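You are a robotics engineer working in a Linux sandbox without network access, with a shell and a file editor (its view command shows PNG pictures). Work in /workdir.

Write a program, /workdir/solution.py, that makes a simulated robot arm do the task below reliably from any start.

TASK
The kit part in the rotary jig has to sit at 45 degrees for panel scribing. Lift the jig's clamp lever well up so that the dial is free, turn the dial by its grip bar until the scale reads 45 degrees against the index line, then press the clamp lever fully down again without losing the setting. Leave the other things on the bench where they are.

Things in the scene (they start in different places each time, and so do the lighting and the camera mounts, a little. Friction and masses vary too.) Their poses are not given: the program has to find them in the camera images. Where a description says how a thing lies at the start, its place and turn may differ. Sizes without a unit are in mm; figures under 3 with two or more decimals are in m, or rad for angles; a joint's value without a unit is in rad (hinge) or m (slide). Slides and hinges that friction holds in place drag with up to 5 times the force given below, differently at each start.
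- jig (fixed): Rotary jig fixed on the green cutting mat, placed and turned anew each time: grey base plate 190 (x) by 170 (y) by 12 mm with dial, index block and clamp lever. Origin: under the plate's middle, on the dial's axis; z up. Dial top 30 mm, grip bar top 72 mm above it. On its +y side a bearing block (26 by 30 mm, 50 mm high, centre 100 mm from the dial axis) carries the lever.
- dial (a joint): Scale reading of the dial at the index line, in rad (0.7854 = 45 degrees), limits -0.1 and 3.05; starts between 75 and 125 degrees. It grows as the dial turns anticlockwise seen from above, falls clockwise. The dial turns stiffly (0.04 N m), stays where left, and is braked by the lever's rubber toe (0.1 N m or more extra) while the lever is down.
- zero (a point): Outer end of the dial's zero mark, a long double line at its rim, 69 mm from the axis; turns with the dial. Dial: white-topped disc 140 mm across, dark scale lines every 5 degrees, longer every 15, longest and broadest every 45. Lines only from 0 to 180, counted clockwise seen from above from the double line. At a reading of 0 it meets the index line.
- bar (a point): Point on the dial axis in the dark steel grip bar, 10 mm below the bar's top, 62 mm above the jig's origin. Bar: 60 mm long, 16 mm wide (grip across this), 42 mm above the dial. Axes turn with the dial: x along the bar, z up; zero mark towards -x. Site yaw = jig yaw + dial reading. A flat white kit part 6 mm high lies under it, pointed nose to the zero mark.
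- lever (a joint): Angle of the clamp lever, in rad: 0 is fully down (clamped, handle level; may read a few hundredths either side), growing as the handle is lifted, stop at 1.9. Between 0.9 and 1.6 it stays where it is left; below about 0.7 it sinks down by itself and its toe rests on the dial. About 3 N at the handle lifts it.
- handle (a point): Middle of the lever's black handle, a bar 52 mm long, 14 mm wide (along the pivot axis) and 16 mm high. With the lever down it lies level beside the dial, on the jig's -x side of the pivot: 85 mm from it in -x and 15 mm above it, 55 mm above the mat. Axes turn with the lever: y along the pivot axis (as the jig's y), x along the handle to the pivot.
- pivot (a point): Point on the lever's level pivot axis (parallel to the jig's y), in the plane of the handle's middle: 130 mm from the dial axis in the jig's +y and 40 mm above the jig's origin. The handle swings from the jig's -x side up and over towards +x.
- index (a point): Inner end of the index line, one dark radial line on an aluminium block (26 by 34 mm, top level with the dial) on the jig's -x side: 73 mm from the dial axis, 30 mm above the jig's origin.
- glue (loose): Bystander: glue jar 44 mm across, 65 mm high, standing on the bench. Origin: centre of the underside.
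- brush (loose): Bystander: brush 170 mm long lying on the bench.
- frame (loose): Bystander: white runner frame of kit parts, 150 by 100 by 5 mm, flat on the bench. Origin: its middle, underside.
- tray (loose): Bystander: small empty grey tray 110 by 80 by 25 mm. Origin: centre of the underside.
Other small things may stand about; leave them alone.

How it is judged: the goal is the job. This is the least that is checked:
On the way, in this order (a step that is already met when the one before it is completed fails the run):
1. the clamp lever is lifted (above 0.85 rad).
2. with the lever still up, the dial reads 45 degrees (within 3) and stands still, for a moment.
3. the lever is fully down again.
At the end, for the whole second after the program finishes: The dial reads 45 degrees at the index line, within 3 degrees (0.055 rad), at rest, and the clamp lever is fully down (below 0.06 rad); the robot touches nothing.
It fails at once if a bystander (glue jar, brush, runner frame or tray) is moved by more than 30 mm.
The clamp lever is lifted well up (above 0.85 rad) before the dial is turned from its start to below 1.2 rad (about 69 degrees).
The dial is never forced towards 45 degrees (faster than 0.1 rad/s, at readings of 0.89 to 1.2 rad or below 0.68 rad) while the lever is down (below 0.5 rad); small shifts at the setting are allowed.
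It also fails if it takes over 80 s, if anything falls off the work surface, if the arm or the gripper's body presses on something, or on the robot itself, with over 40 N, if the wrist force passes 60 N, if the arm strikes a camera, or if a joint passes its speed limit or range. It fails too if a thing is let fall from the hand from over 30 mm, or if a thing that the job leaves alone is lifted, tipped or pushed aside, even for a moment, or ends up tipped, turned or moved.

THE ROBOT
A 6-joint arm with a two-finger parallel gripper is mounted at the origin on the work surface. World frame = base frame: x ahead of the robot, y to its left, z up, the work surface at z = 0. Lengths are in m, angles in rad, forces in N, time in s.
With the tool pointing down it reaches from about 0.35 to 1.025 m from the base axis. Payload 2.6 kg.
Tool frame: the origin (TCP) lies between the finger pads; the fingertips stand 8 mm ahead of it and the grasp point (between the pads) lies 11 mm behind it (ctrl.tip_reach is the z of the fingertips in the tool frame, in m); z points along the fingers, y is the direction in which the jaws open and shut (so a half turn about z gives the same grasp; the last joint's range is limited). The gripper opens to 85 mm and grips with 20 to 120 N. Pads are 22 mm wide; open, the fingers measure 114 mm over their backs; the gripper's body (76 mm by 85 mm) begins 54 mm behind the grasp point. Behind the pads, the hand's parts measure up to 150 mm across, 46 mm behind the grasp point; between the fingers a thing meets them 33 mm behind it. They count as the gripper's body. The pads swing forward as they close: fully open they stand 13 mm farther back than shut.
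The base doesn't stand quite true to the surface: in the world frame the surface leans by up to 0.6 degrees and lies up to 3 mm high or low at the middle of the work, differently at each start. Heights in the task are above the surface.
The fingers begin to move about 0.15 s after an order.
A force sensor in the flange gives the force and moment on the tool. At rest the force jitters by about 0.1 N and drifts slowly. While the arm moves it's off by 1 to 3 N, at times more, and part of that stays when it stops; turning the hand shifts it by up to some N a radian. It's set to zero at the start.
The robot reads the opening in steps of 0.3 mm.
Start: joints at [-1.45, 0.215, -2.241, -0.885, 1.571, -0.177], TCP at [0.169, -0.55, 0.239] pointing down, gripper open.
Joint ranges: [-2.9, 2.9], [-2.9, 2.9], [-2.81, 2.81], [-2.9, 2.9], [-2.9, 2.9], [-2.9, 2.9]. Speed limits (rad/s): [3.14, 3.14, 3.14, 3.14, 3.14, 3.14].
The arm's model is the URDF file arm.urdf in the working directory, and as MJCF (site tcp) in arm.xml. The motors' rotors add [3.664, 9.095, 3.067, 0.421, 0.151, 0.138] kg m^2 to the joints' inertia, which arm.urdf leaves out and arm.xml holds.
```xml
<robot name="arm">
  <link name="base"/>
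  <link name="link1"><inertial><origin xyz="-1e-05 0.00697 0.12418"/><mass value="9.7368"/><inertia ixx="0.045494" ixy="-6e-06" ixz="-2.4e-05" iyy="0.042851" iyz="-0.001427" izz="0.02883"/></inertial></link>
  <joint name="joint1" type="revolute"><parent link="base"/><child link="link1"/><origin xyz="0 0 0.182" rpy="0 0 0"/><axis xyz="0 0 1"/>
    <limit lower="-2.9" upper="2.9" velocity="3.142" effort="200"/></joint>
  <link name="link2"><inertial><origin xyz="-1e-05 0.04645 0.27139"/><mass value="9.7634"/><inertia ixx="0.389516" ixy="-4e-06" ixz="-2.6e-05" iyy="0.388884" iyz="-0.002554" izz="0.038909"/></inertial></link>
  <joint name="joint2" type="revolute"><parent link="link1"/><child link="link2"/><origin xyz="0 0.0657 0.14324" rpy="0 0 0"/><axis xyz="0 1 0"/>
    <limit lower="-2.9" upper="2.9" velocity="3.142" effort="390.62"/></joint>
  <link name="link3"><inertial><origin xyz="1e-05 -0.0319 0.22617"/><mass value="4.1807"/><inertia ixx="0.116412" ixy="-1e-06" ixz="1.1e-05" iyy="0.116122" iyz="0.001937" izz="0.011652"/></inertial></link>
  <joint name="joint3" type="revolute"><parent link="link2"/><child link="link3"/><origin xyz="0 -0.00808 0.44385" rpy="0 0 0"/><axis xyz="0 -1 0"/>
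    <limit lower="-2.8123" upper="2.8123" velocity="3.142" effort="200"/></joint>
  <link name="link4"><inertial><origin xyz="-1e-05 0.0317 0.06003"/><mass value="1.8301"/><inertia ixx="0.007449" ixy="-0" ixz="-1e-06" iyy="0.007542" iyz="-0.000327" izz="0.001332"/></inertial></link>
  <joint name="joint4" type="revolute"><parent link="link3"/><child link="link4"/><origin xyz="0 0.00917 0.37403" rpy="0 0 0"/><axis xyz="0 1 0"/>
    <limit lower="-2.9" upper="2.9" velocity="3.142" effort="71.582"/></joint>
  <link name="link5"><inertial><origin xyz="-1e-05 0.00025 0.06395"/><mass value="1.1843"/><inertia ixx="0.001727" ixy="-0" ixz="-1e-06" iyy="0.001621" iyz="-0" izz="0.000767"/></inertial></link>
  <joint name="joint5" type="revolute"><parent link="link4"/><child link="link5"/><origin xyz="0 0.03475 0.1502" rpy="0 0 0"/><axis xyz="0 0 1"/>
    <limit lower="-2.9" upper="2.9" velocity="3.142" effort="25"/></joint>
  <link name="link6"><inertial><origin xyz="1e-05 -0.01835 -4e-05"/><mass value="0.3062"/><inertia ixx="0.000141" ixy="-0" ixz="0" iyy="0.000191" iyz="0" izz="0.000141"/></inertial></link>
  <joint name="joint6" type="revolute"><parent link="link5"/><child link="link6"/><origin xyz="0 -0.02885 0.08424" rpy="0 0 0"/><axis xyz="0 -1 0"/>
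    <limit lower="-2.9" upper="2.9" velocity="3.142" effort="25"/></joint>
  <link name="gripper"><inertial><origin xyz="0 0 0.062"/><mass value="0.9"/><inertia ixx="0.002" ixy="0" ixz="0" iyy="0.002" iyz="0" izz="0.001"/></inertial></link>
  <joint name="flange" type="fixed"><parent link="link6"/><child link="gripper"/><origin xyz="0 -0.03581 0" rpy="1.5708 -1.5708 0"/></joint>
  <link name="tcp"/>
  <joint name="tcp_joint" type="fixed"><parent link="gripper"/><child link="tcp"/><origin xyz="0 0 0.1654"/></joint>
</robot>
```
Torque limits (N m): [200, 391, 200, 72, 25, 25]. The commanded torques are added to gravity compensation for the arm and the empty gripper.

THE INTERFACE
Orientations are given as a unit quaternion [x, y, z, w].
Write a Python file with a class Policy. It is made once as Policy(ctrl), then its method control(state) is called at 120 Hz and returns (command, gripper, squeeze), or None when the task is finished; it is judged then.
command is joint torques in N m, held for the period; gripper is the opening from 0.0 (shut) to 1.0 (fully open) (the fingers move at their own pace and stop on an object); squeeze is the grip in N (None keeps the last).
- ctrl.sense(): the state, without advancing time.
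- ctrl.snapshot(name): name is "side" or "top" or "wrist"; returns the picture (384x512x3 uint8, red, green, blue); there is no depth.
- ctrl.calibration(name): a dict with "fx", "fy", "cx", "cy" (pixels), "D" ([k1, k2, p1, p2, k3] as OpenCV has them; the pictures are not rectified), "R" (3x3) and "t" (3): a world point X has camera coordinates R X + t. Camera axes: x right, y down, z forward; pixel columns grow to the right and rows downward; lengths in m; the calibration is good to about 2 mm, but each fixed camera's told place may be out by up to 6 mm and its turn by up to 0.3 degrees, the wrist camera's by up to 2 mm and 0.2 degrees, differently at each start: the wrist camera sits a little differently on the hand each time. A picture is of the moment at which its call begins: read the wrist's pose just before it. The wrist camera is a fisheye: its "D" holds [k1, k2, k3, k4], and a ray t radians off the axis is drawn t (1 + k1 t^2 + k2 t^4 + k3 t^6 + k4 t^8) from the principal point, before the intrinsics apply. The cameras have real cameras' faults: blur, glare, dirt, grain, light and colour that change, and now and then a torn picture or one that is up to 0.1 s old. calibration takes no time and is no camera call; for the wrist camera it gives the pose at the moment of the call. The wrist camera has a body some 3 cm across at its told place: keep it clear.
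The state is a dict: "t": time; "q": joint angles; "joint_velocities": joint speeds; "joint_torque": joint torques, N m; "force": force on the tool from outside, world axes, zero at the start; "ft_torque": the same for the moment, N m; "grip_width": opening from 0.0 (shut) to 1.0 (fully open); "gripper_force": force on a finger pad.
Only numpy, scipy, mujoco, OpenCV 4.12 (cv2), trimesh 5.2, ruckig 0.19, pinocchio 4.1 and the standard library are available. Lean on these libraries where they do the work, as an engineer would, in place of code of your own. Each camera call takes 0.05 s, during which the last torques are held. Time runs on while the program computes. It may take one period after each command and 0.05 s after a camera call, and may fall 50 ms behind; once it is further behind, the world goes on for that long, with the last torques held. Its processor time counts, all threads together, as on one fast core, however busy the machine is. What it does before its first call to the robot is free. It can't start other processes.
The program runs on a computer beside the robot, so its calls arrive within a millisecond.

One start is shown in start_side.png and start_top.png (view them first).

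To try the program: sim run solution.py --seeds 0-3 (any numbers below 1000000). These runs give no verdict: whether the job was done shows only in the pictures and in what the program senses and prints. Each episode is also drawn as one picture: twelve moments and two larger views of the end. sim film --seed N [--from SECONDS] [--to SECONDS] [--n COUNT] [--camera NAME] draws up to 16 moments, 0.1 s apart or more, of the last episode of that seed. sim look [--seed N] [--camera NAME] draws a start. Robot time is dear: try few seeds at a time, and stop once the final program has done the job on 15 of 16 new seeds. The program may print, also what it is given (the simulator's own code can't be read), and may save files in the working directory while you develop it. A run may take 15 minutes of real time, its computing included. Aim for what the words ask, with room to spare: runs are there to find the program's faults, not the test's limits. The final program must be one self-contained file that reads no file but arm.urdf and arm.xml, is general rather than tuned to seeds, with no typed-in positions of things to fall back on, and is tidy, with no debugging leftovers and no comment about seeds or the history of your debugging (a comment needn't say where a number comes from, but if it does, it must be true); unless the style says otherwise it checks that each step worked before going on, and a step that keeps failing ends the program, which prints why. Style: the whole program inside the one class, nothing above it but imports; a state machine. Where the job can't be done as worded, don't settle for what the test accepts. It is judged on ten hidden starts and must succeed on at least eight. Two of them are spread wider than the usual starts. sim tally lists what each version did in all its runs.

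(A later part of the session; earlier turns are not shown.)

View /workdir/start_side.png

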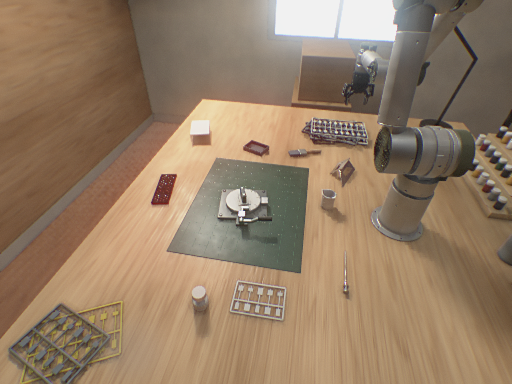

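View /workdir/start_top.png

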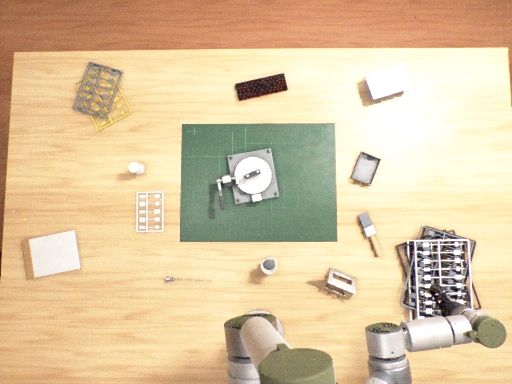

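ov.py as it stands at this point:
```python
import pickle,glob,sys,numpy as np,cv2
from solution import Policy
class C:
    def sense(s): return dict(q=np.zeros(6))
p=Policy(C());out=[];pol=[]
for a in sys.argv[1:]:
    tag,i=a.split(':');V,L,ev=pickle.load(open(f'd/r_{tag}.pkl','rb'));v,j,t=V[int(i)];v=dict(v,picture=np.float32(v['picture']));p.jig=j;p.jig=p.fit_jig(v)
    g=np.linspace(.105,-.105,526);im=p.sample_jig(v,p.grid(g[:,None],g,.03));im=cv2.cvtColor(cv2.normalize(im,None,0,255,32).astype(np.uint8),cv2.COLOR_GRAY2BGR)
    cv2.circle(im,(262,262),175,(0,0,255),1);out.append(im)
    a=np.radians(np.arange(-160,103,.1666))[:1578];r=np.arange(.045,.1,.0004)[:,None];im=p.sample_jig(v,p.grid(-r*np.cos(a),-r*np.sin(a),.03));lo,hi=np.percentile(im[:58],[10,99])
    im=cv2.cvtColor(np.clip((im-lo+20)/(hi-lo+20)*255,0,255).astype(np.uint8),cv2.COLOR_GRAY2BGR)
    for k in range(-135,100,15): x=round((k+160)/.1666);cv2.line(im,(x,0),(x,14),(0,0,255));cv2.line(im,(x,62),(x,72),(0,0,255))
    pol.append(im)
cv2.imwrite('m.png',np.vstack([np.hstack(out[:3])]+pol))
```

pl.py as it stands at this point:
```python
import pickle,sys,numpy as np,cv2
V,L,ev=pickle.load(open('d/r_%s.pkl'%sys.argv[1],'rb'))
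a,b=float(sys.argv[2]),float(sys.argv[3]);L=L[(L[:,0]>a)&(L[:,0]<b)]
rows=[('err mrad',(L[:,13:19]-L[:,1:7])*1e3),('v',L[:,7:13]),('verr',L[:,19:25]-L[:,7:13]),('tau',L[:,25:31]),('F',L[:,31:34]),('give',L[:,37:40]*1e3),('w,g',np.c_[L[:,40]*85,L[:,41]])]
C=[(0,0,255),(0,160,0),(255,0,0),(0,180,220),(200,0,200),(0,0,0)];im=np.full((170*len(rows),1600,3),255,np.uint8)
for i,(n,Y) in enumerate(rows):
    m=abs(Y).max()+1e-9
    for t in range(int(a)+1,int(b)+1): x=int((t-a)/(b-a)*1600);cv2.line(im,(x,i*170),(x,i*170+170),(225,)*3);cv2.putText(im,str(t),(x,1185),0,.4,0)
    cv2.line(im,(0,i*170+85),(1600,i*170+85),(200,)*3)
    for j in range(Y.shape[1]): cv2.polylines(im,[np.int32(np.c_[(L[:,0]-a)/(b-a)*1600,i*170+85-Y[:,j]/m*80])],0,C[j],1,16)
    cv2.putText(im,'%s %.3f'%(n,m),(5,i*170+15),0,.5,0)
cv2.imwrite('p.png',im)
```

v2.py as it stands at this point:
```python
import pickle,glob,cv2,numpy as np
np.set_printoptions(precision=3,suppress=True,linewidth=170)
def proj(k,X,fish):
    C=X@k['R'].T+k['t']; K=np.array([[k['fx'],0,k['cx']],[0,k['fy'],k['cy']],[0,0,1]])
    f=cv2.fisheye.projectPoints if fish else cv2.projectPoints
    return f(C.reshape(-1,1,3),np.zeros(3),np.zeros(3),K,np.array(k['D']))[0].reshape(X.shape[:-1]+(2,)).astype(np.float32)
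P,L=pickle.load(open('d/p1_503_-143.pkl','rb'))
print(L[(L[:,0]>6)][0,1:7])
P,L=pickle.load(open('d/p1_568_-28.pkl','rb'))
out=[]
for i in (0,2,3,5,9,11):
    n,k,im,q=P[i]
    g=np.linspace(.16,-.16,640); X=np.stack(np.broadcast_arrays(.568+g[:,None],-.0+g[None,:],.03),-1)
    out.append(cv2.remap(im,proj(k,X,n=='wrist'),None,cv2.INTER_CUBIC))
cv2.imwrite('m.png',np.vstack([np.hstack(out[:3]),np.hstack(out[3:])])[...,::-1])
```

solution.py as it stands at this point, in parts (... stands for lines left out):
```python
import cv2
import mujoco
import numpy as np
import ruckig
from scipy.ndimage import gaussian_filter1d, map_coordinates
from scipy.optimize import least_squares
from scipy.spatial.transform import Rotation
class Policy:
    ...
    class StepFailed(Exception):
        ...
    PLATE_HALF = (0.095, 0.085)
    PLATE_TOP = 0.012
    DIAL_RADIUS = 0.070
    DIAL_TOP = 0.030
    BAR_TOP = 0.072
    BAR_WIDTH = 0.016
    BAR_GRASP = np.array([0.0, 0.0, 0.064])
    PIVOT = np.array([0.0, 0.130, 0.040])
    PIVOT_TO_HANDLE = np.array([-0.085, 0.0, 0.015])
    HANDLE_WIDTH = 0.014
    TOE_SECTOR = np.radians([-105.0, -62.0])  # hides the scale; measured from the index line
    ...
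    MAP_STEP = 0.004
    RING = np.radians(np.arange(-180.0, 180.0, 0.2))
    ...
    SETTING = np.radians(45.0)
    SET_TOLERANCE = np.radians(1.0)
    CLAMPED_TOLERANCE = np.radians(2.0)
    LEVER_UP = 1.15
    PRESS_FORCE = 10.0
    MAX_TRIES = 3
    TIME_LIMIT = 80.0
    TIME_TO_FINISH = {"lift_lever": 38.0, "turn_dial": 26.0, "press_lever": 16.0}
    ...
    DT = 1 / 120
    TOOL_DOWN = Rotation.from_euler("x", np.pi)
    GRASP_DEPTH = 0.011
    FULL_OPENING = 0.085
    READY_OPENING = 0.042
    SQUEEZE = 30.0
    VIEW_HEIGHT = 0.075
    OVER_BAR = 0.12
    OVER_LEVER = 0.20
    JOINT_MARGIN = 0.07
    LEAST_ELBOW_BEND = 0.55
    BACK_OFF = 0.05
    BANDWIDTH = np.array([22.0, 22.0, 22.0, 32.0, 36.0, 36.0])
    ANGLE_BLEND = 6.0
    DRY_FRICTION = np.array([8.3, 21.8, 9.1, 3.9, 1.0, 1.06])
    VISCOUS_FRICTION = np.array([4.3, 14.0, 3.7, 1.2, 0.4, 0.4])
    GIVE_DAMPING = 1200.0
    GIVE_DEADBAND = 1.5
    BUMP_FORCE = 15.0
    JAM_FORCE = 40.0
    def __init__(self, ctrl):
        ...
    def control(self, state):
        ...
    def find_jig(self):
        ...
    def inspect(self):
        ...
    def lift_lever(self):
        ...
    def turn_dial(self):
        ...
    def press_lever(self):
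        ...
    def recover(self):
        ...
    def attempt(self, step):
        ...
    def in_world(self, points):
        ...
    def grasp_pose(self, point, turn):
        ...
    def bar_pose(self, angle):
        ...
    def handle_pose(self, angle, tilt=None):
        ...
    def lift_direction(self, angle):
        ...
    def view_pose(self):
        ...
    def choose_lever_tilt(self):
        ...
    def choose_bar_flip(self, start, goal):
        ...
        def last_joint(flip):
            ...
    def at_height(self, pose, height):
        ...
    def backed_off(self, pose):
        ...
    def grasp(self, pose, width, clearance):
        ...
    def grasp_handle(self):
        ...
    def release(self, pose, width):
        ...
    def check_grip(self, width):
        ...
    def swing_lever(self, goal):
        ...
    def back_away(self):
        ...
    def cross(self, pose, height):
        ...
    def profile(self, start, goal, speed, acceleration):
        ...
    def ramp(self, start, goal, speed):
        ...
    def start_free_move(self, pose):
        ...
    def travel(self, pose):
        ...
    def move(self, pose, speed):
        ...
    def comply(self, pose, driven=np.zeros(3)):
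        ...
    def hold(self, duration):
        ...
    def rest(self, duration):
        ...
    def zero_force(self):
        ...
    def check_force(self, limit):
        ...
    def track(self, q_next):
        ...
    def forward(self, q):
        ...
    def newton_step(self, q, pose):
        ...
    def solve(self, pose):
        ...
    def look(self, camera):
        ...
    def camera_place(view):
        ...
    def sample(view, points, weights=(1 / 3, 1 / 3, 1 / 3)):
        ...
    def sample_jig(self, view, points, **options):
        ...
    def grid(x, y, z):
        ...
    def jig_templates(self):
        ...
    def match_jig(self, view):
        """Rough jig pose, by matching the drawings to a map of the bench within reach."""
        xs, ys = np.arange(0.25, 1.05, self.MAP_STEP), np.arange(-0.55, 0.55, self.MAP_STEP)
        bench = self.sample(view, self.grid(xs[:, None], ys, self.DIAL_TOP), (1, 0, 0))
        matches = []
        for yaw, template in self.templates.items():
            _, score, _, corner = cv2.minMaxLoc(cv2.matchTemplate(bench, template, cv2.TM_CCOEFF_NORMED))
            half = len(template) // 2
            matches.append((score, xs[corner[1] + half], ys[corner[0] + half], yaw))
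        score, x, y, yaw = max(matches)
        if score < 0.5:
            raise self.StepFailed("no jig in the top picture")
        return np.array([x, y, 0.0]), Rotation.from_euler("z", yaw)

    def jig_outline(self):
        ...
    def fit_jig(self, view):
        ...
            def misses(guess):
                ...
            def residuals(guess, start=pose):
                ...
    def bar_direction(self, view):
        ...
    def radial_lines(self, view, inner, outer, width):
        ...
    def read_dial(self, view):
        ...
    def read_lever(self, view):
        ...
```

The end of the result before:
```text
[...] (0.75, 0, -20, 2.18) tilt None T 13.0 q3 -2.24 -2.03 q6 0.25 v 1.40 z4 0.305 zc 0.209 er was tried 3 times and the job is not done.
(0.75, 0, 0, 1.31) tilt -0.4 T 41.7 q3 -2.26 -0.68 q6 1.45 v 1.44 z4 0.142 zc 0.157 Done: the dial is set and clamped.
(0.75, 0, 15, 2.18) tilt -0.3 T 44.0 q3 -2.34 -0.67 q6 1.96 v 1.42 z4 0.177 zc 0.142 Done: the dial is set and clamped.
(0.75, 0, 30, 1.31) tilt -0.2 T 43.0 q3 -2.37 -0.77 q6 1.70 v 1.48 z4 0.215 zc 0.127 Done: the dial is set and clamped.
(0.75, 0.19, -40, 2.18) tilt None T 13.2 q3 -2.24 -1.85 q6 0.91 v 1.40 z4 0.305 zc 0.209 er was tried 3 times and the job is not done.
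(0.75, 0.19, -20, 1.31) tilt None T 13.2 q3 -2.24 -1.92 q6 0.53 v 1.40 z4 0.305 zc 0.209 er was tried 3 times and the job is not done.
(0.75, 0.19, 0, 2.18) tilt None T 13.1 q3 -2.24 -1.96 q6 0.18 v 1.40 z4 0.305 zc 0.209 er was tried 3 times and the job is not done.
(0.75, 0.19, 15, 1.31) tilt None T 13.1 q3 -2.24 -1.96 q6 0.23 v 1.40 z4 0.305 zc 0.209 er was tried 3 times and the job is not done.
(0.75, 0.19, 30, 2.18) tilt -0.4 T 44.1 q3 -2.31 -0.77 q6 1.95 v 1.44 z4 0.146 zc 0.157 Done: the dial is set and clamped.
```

```bash
cd /workdir; python - <<'E'
exec(open('ed.py').read())
rep("LEAST_ELBOW_BEND = 0.55","LEAST_ELBOW_BEND = 0.45")
save()
E
python clr.py | awk '{for(i=1;i<=NF;i++) if($i=="v") print $(i+1)}' | sort | tail -1; sim run dev.py --seeds 11,14,17,19
```

```text
1.70
seed 11: ran (44.79 s, 0.27 s of it while the program computed)
  peaks (forces smoothed over 0.04 s; joint_speed as a share of its limit): {'wrist_N': 15.32, 'joint_speed': 0.53}
  printed:
    tag 775047
       jig [515.01   39.299  -1.493] 5.96 [ 0.968  0.979  0.8    0.051  0.041  0.02   0.033  0.     0.304  0.     0.011 -0.04   0.67   0.235]
    4.5 s: dial 82.2 deg, lever 0.00 rad
       release t 12.1 give [0.974 0.762 0.472] F [-6.369  0.372 -4.823] w 13.4 lever angle 1.150 tilt 0.1
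       jig [514.924  39.279  -1.775] 5.78 [0.989 0.948 0.4   0.052 0.053 0.005 0.04  0.    0.35  0.    0.014 1.14  2.014 0.244]
    17.3 s: dial 82.6 deg, lever 1.15 rad
       release t 24.4 give [-0.583 -0.027  0.503] F [-1.067  0.031  0.998] w 15.5  tilt 0.1
       jig [515.033  39.318  -1.768] 5.83 [0.978 0.99  0.9   0.032 0.036 0.05  0.    0.055 0.227 0.    0.014 1.14  2.095 0.253]
    28.3 s: dial 44.6 deg, lever 1.15 rad
       release t 39.0 give [0.116 0.582 0.047] F [-0.841 -1.121 14.549] w 13.4 lever angle -0.063 tilt 0.1
       jig [514.878  39.267  -1.735] 5.75 [ 0.978  0.969  1.3    0.029  0.037  0.05   0.     0.055  0.222  0.     0.01  -0.08   0.524  0.222]
    43.4 s: dial 44.2 deg, lever 0.00 rad
    Done: the dial is set and clamped.
seed 14: ran (46.19 s, 0.17 s of it while the program computed)
  peaks (forces smoothed over 0.04 s; joint_speed as a share of its limit): {'wrist_N': 15.03, 'joint_speed': 0.45}
  printed:
    tag 936529
       jig [672.918  40.73    2.534] 16.47 [ 1.     0.979  0.5    0.056  0.047  0.049  0.052  0.     0.195 -0.     0.09  -0.08   0.629  0.265]
    4.2 s: dial 107.0 deg, lever 0.00 rad
       release t 11.6 give [ 0.936  0.938 -0.587] F [-3.483  0.192 -5.23 ] w 13.4 lever angle 1.150 tilt -0.1
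       jig [673.024  40.697   2.513] 16.49 [ 0.989  0.938  0.5    0.056  0.048  0.051  0.05   0.     0.245 -0.4    0.067  1.16   0.857  0.236]
    17.8 s: dial 107.4 deg, lever 1.15 rad
       release t 25.4 give [-1.803 -0.21  -1.436] F [ 0.957 -0.619  5.494] w 15.5  tilt -0.1
       jig [673.034  40.608   2.653] 16.39 [ 1.     0.885  0.5    0.058  0.05   0.054  0.     0.048  0.177 -0.4    0.066  1.16   0.891  0.261]
    30.4 s: dial 45.4 deg, lever 1.15 rad
       release t 40.8 give [-1.8   0.44  0.84] F [-5.561  0.508 10.744] w 13.4 lever angle -0.070 tilt -0.1
       jig [673.053  40.542   2.415] 16.68 [ 1.     0.917  0.6    0.058  0.052  0.052  0.     0.048  0.169 -0.8    0.073 -0.08   0.63   0.275]
    44.9 s: dial 45.2 deg, lever 0.00 rad
    Done: the dial is set and clamped.
seed 17: ran (44.88 s, 0.13 s of it while the program computed)
  peaks (forces smoothed over 0.04 s; joint_speed as a share of its limit): {'wrist_N': 18.62, 'joint_speed': 0.47}
  printed:
    tag 117852
       jig [ 583.267 -169.856    2.986] -19.14 [ 0.968  0.865 -0.4    0.059  0.052  0.057  0.056  0.     0.374  0.6    0.078 -0.04   1.173  0.138]
    4.1 s: dial 85.8 deg, lever 0.00 rad
       release t 11.5 give [ 2.606 -2.06  -1.97 ] F [-7.135  1.066 -6.877] w 13.4 lever angle 1.150 tilt -0.1
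       jig [ 583.1   -170.028    2.994] -18.88 [0.978 0.948 0.    0.059 0.046 0.057 0.055 0.    0.397 0.4   0.088 1.2   1.724 0.194]
    17.7 s: dial 85.6 deg, lever 1.15 rad
       release t 24.9 give [-1.135 -0.899  0.089] F [ 5.345 -3.    12.386] w 15.5  tilt -0.1
       jig [ 583.062 -170.038    2.972] -18.86 [ 0.968  0.958 -0.2    0.059  0.056  0.057  0.     0.056  0.258  0.6    0.085  1.2    1.781  0.185]
    28.7 s: dial 44.6 deg, lever 1.15 rad
       release t 39.4 give [-1.867 -1.282  1.2  ] F [-3.445 -0.177 13.278] w 13.4 lever angle -0.102 tilt -0.1
       jig [ 583.11  -169.807    3.218] -19.01 [ 0.968  0.969 -0.2    0.059  0.054  0.055  0.     0.056  0.243  0.8    0.08  -0.08   1.165  0.106]
    43.6 s: dial 44.4 deg, lever 0.00 rad
    Done: the dial is set and clamped.
seed 19: ran (45.0 s, 0.16 s of it while the program computed)
  peaks (forces smoothed over 0.04 s; joint_speed as a share of its limit): {'wrist_N': 16.87, 'joint_speed': 0.45}
  printed:
    tag 059120
       jig [578.895 156.016   2.616] -13.58 [ 1.     0.885 -0.5    0.059  0.051  0.056  0.053  0.     0.263  0.4    0.116 -0.02   1.377  0.417]
    4.5 s: dial 90.6 deg, lever 0.00 rad
       release t 11.9 give [-0.706 -1.805  0.302] F [-6.194  1.159 -5.231] w 13.4 lever angle 1.150 tilt -0.1
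       jig [578.967 156.098   2.522] -13.40 [ 1.     0.906 -0.3    0.059  0.054  0.057  0.055  0.     0.251  0.2    0.093  1.16   1.741  0.434]
    18.1 s: dial 90.6 deg, lever 1.15 rad
       release t 25.5 give [ 0.906 -0.191  0.867] F [ 7.657 -1.133  9.637] w 15.5  tilt -0.1
       jig [578.992 156.206   2.724] -13.43 [0.989 0.938 0.3   0.058 0.057 0.056 0.    0.056 0.205 0.6   0.111 1.16  1.868 0.439]
    29.3 s: dial 44.6 deg, lever 1.15 rad
       release t 39.6 give [-0.022 -1.938  0.223] F [-1.481 -2.972 15.05 ] w 13.4 lever angle -0.056 tilt -0.1
       jig [579.042 156.038   2.293] -13.59 [ 1.     0.917  0.     0.058  0.055  0.056  0.     0.057  0.151  0.8    0.088 -0.08   1.553  0.438]
    43.7 s: dial 44.2 deg, lever 0.00 rad
    Done: the dial is set and clamped.
seed 11 drawn, picture: /workdir/pics/film_12_11.png
seed 14 drawn, picture: /workdir/pics/film_12_14.png
seed 17 drawn, picture: /workdir/pics/film_12_17.png
seed 19 drawn, picture: /workdir/pics/film_12_19.png
4 run
```

View /workdir/pics/film_12_11.png

```bash
cd /workdir; python ov.py 775047:1 775047:4 117852:4 936529:4 059120:4; python pl.py 117852 20 42
```

View /workdir/m.png

View /workdir/p.png

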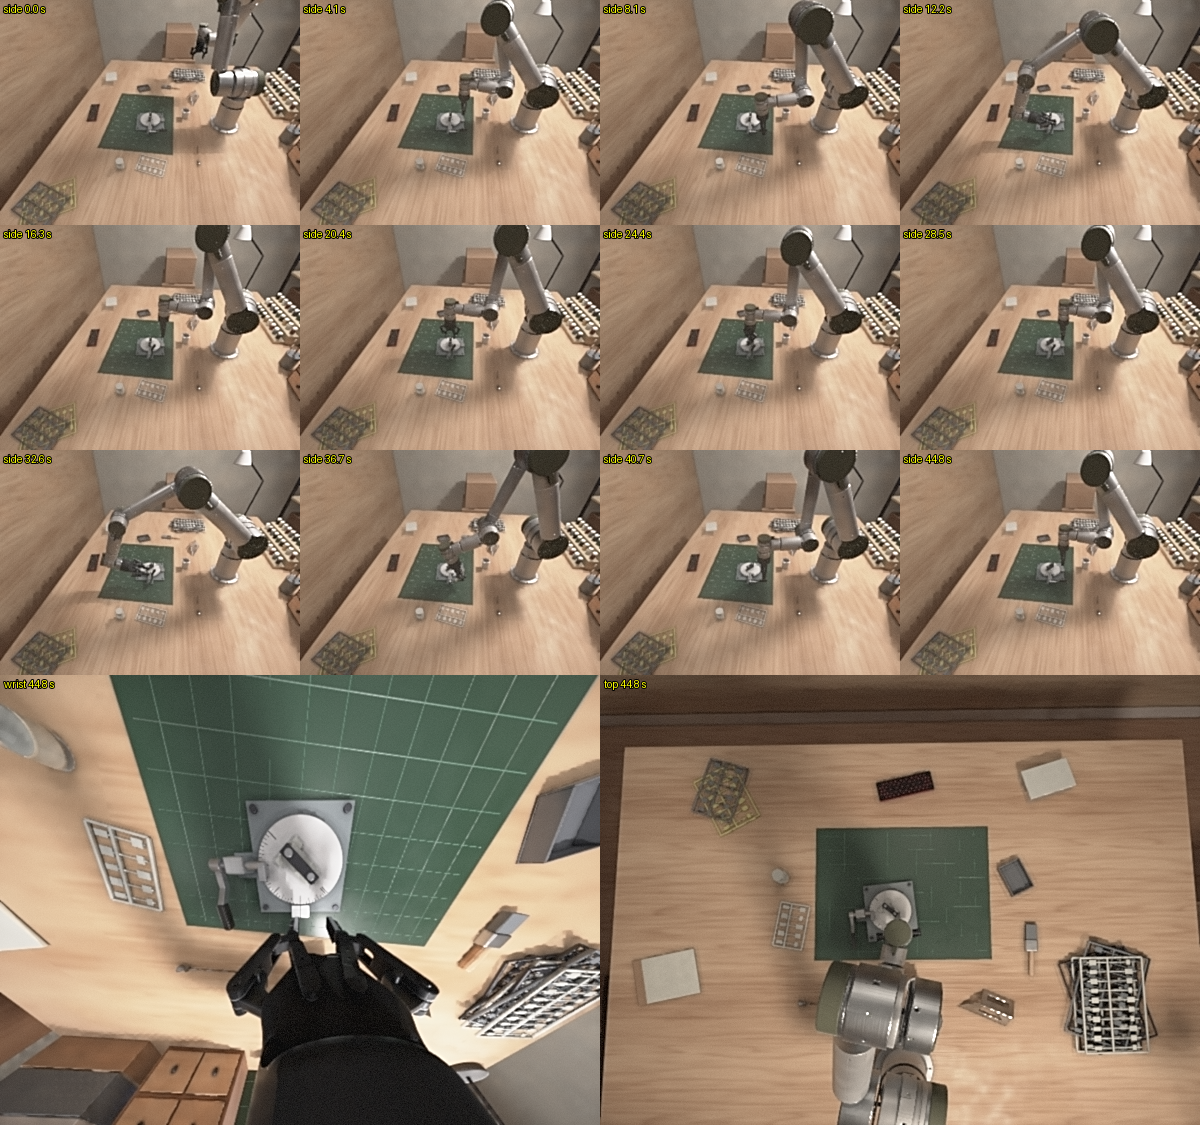

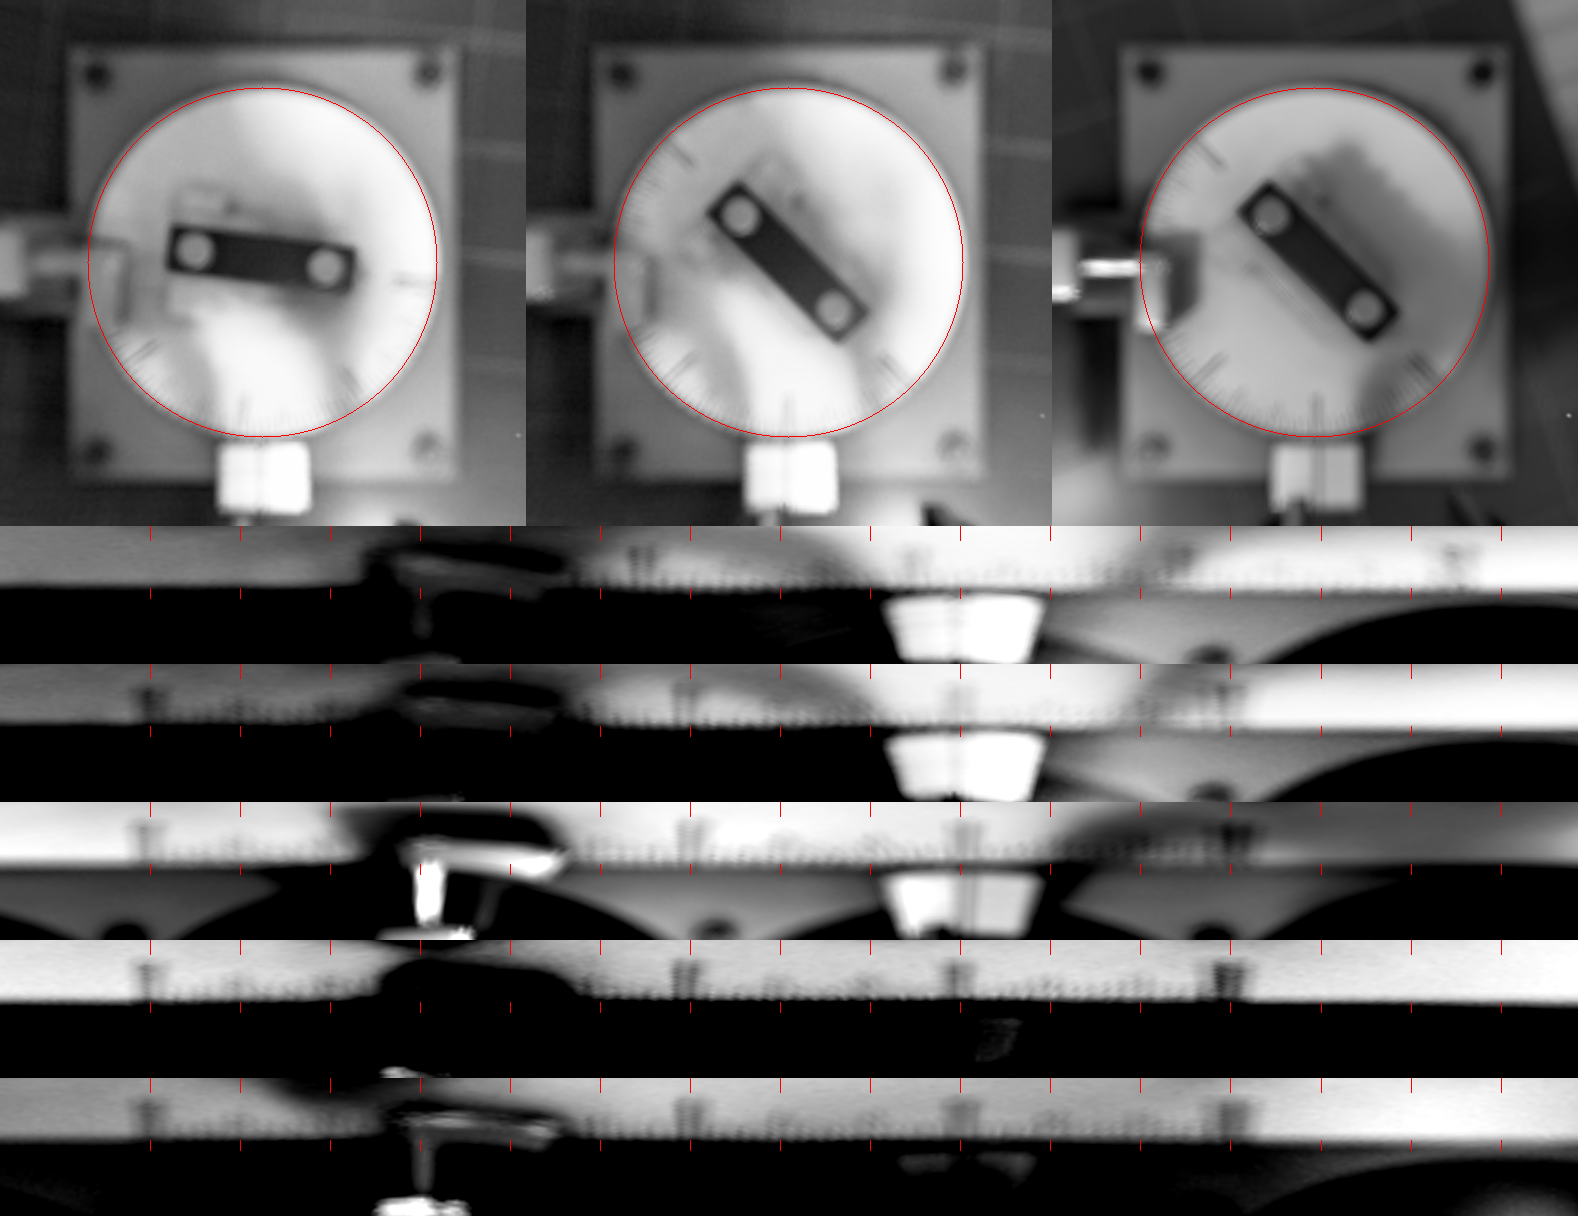

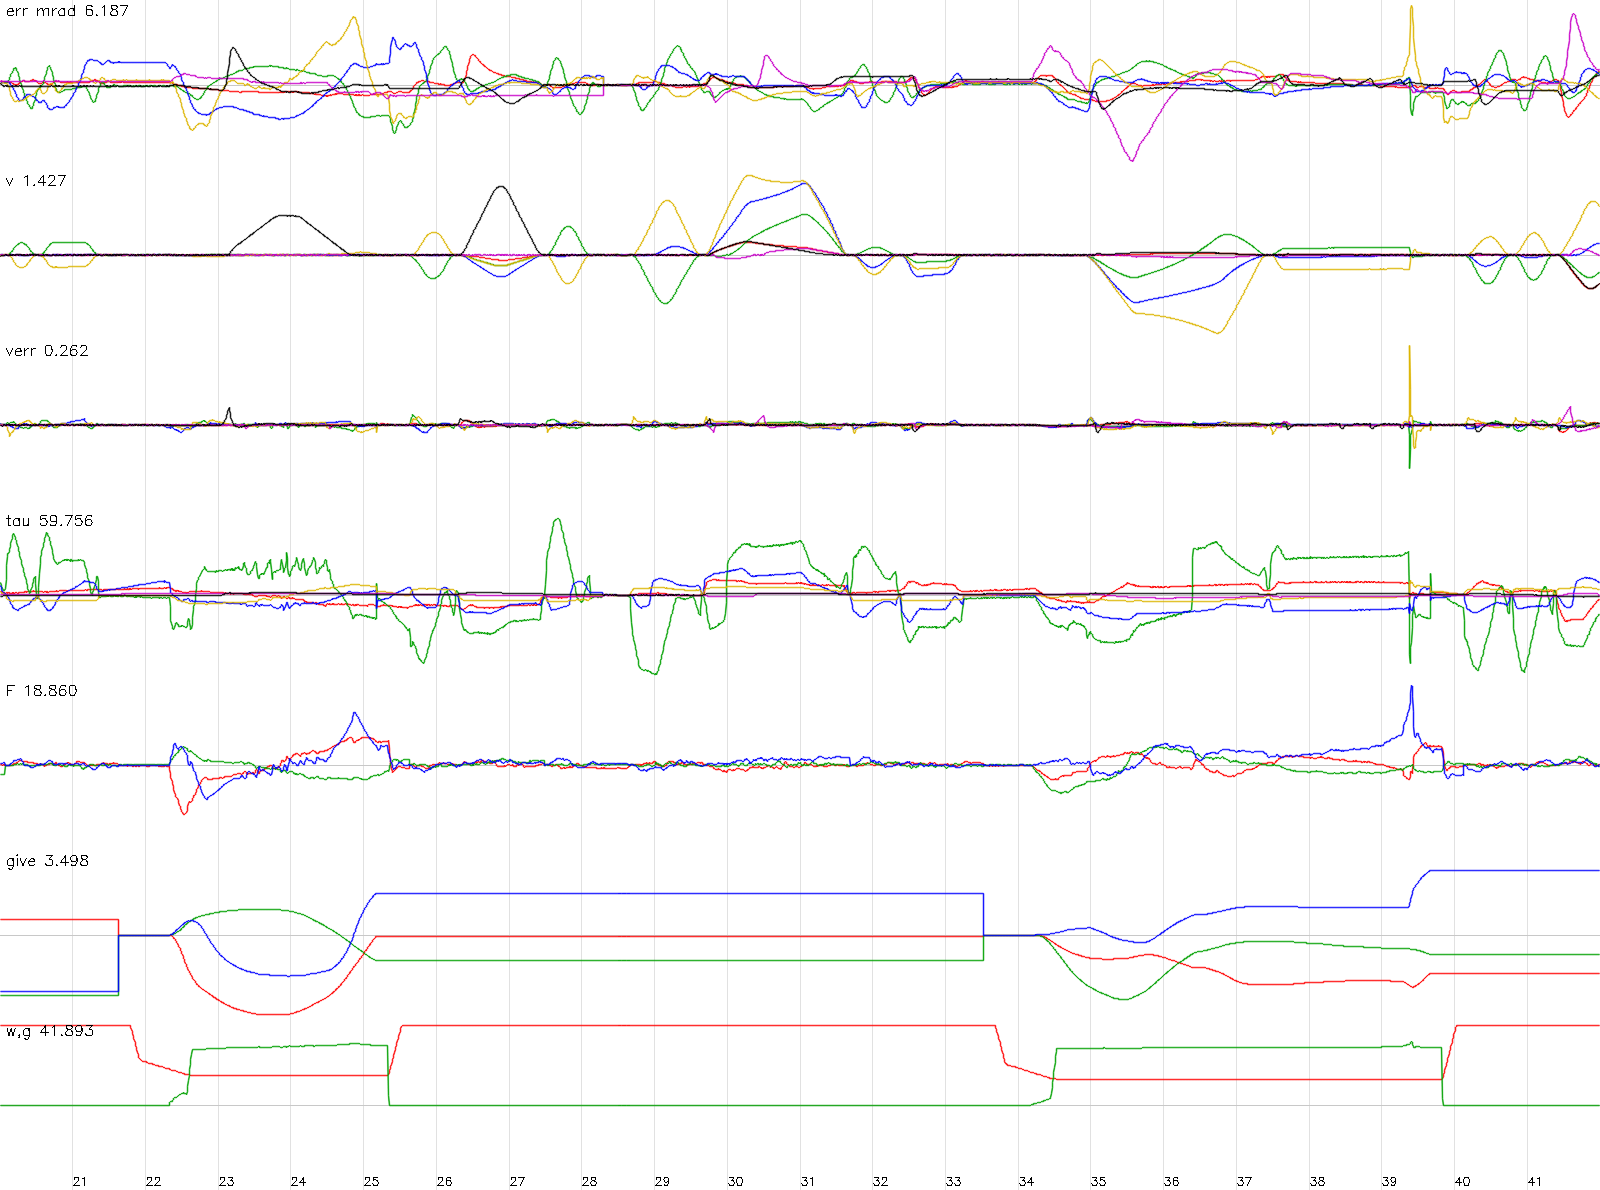

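```bash
cd /workdir; for s in $(seq 23 52); do sim look --seed $s --camera top >/dev/null; done; cat > co.py <<'E'
import pickle,numpy as np,cv2
exec(open('solution.py').read().replace("        score, x, y, yaw = max(matches)","        score, x, y, yaw = max(matches);self.ms=matches;self.bench=bench"))
class C:
    def sense(s): return dict(q=np.zeros(6))
p=Policy(C());k=pickle.load(open('d/p1_568_-28.pkl','rb'))[0][0][1]
for s in range(1,53):
    v=dict(k,picture=np.float32(cv2.imread(f'pics/look_{s}.png')[...,::-1]),fisheye=False);p.jig=p.match_jig(v);b=max(p.ms)
    oy=max(m[0] for m in p.ms if abs(m[3]-b[3])>.6)
    R=np.max([cv2.matchTemplate(p.bench,t,cv2.TM_CCOEFF_NORMED) for t in p.templates.values()],0);i,j=np.unravel_index(R.argmax(),R.shape);R[max(i-15,0):i+15,max(j-15,0):j+15]=0
    print(s,'%.3f %.3f %.0f  score %.2f otheryaw %.2f elsewhere %.2f'%(b[1],b[2],np.degrees(b[3]),b[0],oy,R.max()),p.choose_lever_tilt())
E
python co.py
cat dev.py > inj.py; cat >> inj.py <<'E'
Dev=Policy
class Policy(Dev):
    n=0;m=0
    def fit_jig(s,v):
        s.m+=1
        if s.m==1: raise s.StepFailed('injected')
        return super().fit_jig(v)
    def comply(s,pose,d=np.zeros(3)):
        if s.n==0 and s.lever>.5: s.n=1; raise s.StepFailed('injected mid-swing')
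        return super().comply(pose,d)
E
sim run inj.py --seeds 5
```

```text
1 0.594 -0.010 0  score 0.92 otheryaw 0.87 elsewhere 0.52 -0.1
2 0.570 -0.026 -30  score 0.93 otheryaw 0.87 elsewhere 0.54 -0.1
3 0.646 -0.062 -5  score 0.93 otheryaw 0.87 elsewhere 0.51 -0.1
4 0.614 0.058 -15  score 0.92 otheryaw 0.83 elsewhere 0.50 -0.1
5 0.670 -0.098 -20  score 0.92 otheryaw 0.87 elsewhere 0.53 -0.2
6 0.574 -0.042 -10  score 0.91 otheryaw 0.83 elsewhere 0.53 -0.1
7 0.606 0.118 5  score 0.88 otheryaw 0.83 elsewhere 0.53 -0.1
8 0.562 0.038 15  score 0.93 otheryaw 0.87 elsewhere 0.52 0.0
9 0.606 -0.010 5  score 0.92 otheryaw 0.85 elsewhere 0.51 -0.1
10 0.590 -0.062 -20  score 0.93 otheryaw 0.86 elsewhere 0.57 -0.1
11 0.514 0.014 5  score 0.88 otheryaw 0.82 elsewhere 0.52 0.1
12 0.618 0.138 -10  score 0.93 otheryaw 0.87 elsewhere 0.51 -0.1
13 0.562 0.038 5  score 0.92 otheryaw 0.85 elsewhere 0.52 -0.1
14 0.702 0.038 15  score 0.88 otheryaw 0.84 elsewhere 0.52 -0.2
15 0.578 0.022 -30  score 0.91 otheryaw 0.86 elsewhere 0.52 -0.1
16 0.658 -0.090 5  score 0.92 otheryaw 0.87 elsewhere 0.49 -0.1
17 0.594 -0.198 -20  score 0.92 otheryaw 0.87 elsewhere 0.56 -0.1
18 0.582 -0.002 -10  score 0.91 otheryaw 0.85 elsewhere 0.53 -0.1
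19 0.574 0.158 -15  score 0.94 otheryaw 0.88 elsewhere 0.52 -0.1
20 0.590 -0.082 15  score 0.88 otheryaw 0.82 elsewhere 0.51 -0.1
21 0.622 -0.018 -30  score 0.88 otheryaw 0.81 elsewhere 0.51 -0.1
22 0.666 -0.098 10  score 0.87 otheryaw 0.81 elsewhere 0.49 -0.1
23 0.666 0.046 5  score 0.90 otheryaw 0.83 elsewhere 0.50 -0.1
24 0.634 -0.182 -10  score 0.94 otheryaw 0.88 elsewhere 0.52 -0.1
25 0.630 -0.070 -20  score 0.89 otheryaw 0.83 elsewhere 0.49 -0.1
26 0.538 -0.110 0  score 0.90 otheryaw 0.83 elsewhere 0.52 0.0
27 0.618 -0.130 5  score 0.91 otheryaw 0.87 elsewhere 0.51 -0.1
28 0.606 -0.034 -5  score 0.88 otheryaw 0.81 elsewhere 0.50 -0.1
29 0.590 -0.030 -15  score 0.92 otheryaw 0.85 elsewhere 0.50 -0.1
30 0.662 0.054 5  score 0.92 otheryaw 0.87 elsewhere 0.49 -0.1
31 0.626 -0.190 0  score 0.66 otheryaw 0.65 elsewhere 0.53 -0.1
32 0.626 -0.134 5  score 0.93 otheryaw 0.87 elsewhere 0.56 -0.1
33 0.554 -0.106 -5  score 0.93 otheryaw 0.87 elsewhere 0.54 -0.1
34 0.586 0.018 -5  score 0.93 otheryaw 0.86 elsewhere 0.50 -0.1
35 0.642 -0.098 0  score 0.91 otheryaw 0.86 elsewhere 0.53 -0.1
36 0.550 -0.062 -20  score 0.89 otheryaw 0.83 elsewhere 0.52 -0.1
37 0.562 -0.146 15  score 0.94 otheryaw 0.88 elsewhere 0.52 0.0
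38 0.626 -0.066 0  score 0.92 otheryaw 0.88 elsewhere 0.49 -0.1
39 0.654 -0.022 -20  score 0.89 otheryaw 0.83 elsewhere 0.48 -0.1
40 0.538 0.006 -25  score 0.91 otheryaw 0.85 elsewhere 0.57 -0.1
41 0.610 0.070 35  score 0.88 otheryaw 0.83 elsewhere 0.55 -0.1
42 0.610 -0.158 -20  score 0.88 otheryaw 0.82 elsewhere 0.49 -0.1
43 0.570 -0.182 10  score 0.91 otheryaw 0.84 elsewhere 0.55 0.0
44 0.634 -0.142 0  score 0.93 otheryaw 0.87 elsewhere 0.51 -0.1
45 0.566 -0.142 -15  score 0.92 otheryaw 0.85 elsewhere 0.54 -0.1
46 0.638 -0.082 -10  score 0.91 otheryaw 0.84 elsewhere 0.55 -0.1
47 0.686 0.062 0  score 0.82 otheryaw 0.76 elsewhere 0.52 -0.2
48 0.690 -0.126 -10  score 0.94 otheryaw 0.89 elsewhere 0.54 -0.2
49 0.522 -0.146 -5  score 0.89 otheryaw 0.84 elsewhere 0.51 0.1
50 0.578 0.094 25  score 0.92 otheryaw 0.87 elsewhere 0.53 -0.1
51 0.510 -0.158 -20  score 0.93 otheryaw 0.87 elsewhere 0.52 -0.1
52 0.662 -0.078 -20  score 0.93 otheryaw 0.87 elsewhere 0.51 -0.2
seed 5: ran (57.03 s, 0.36 s of it while the program computed)
  peaks (forces smoothed over 0.04 s; joint_speed as a share of its limit): {'wrist_N': 18.46, 'joint_speed': 0.45}
  printed:
    tag 458335
    inspect failed: injected.
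       jig [655.386 -96.851  -1.243] -19.36 [ 1.     0.792  0.5    0.06   0.057  0.057  0.039  0.     0.295  0.6    0.069 -0.08   1.647  0.114]
    7.2 s: dial 77.4 deg, lever 0.00 rad
    lift_lever failed: injected mid-swing.
       jig [655.205 -96.557  -1.022] -19.20 [ 0.903  0.927 -1.8    0.06   0.048  0.053  0.052  0.     0.23   0.6    0.084  0.5    2.171  0.305]
    17.0 s: dial 78.2 deg, lever 0.50 rad
       release t 24.2 give [ 0.466 -0.967  0.12 ] F [-3.452  1.76  -5.213] w 13.4 lever angle 1.150 tilt -0.2
       jig [655.277 -96.596  -0.908] -19.20 [ 0.892  0.948 -2.     0.06   0.048  0.052  0.051  0.     0.214  0.6    0.085  1.2    1.483  0.314]
    30.3 s: dial 78.4 deg, lever 1.15 rad
       release t 37.3 give [-3.002  1.114 -1.471] F [ 2.536 -1.156  2.067] w 15.5  tilt -0.2
       jig [655.221 -96.573  -0.903] -19.24 [0.935 0.938 0.7   0.059 0.057 0.057 0.    0.057 0.146 0.4   0.079 1.2   1.493 0.316]
    41.1 s: dial 44.4 deg, lever 1.15 rad
       release t 51.5 give [-0.286 -0.656  0.161] F [-3.56  -1.321 14.633] w 13.4 lever angle -0.075 tilt -0.2
       jig [655.248 -96.379  -0.848] -19.44 [ 0.914  0.938  0.9    0.058  0.057  0.057  0.     0.056  0.173  0.8    0.087 -0.08   1.617  0.222]
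    55.7 s: dial 43.8 deg, lever 0.00 rad
    Done: the dial is set and clamped.
seed 5 drawn, picture: /workdir/pics/film_13_5.png
1 run
```

View /workdir/pics/look_31.png

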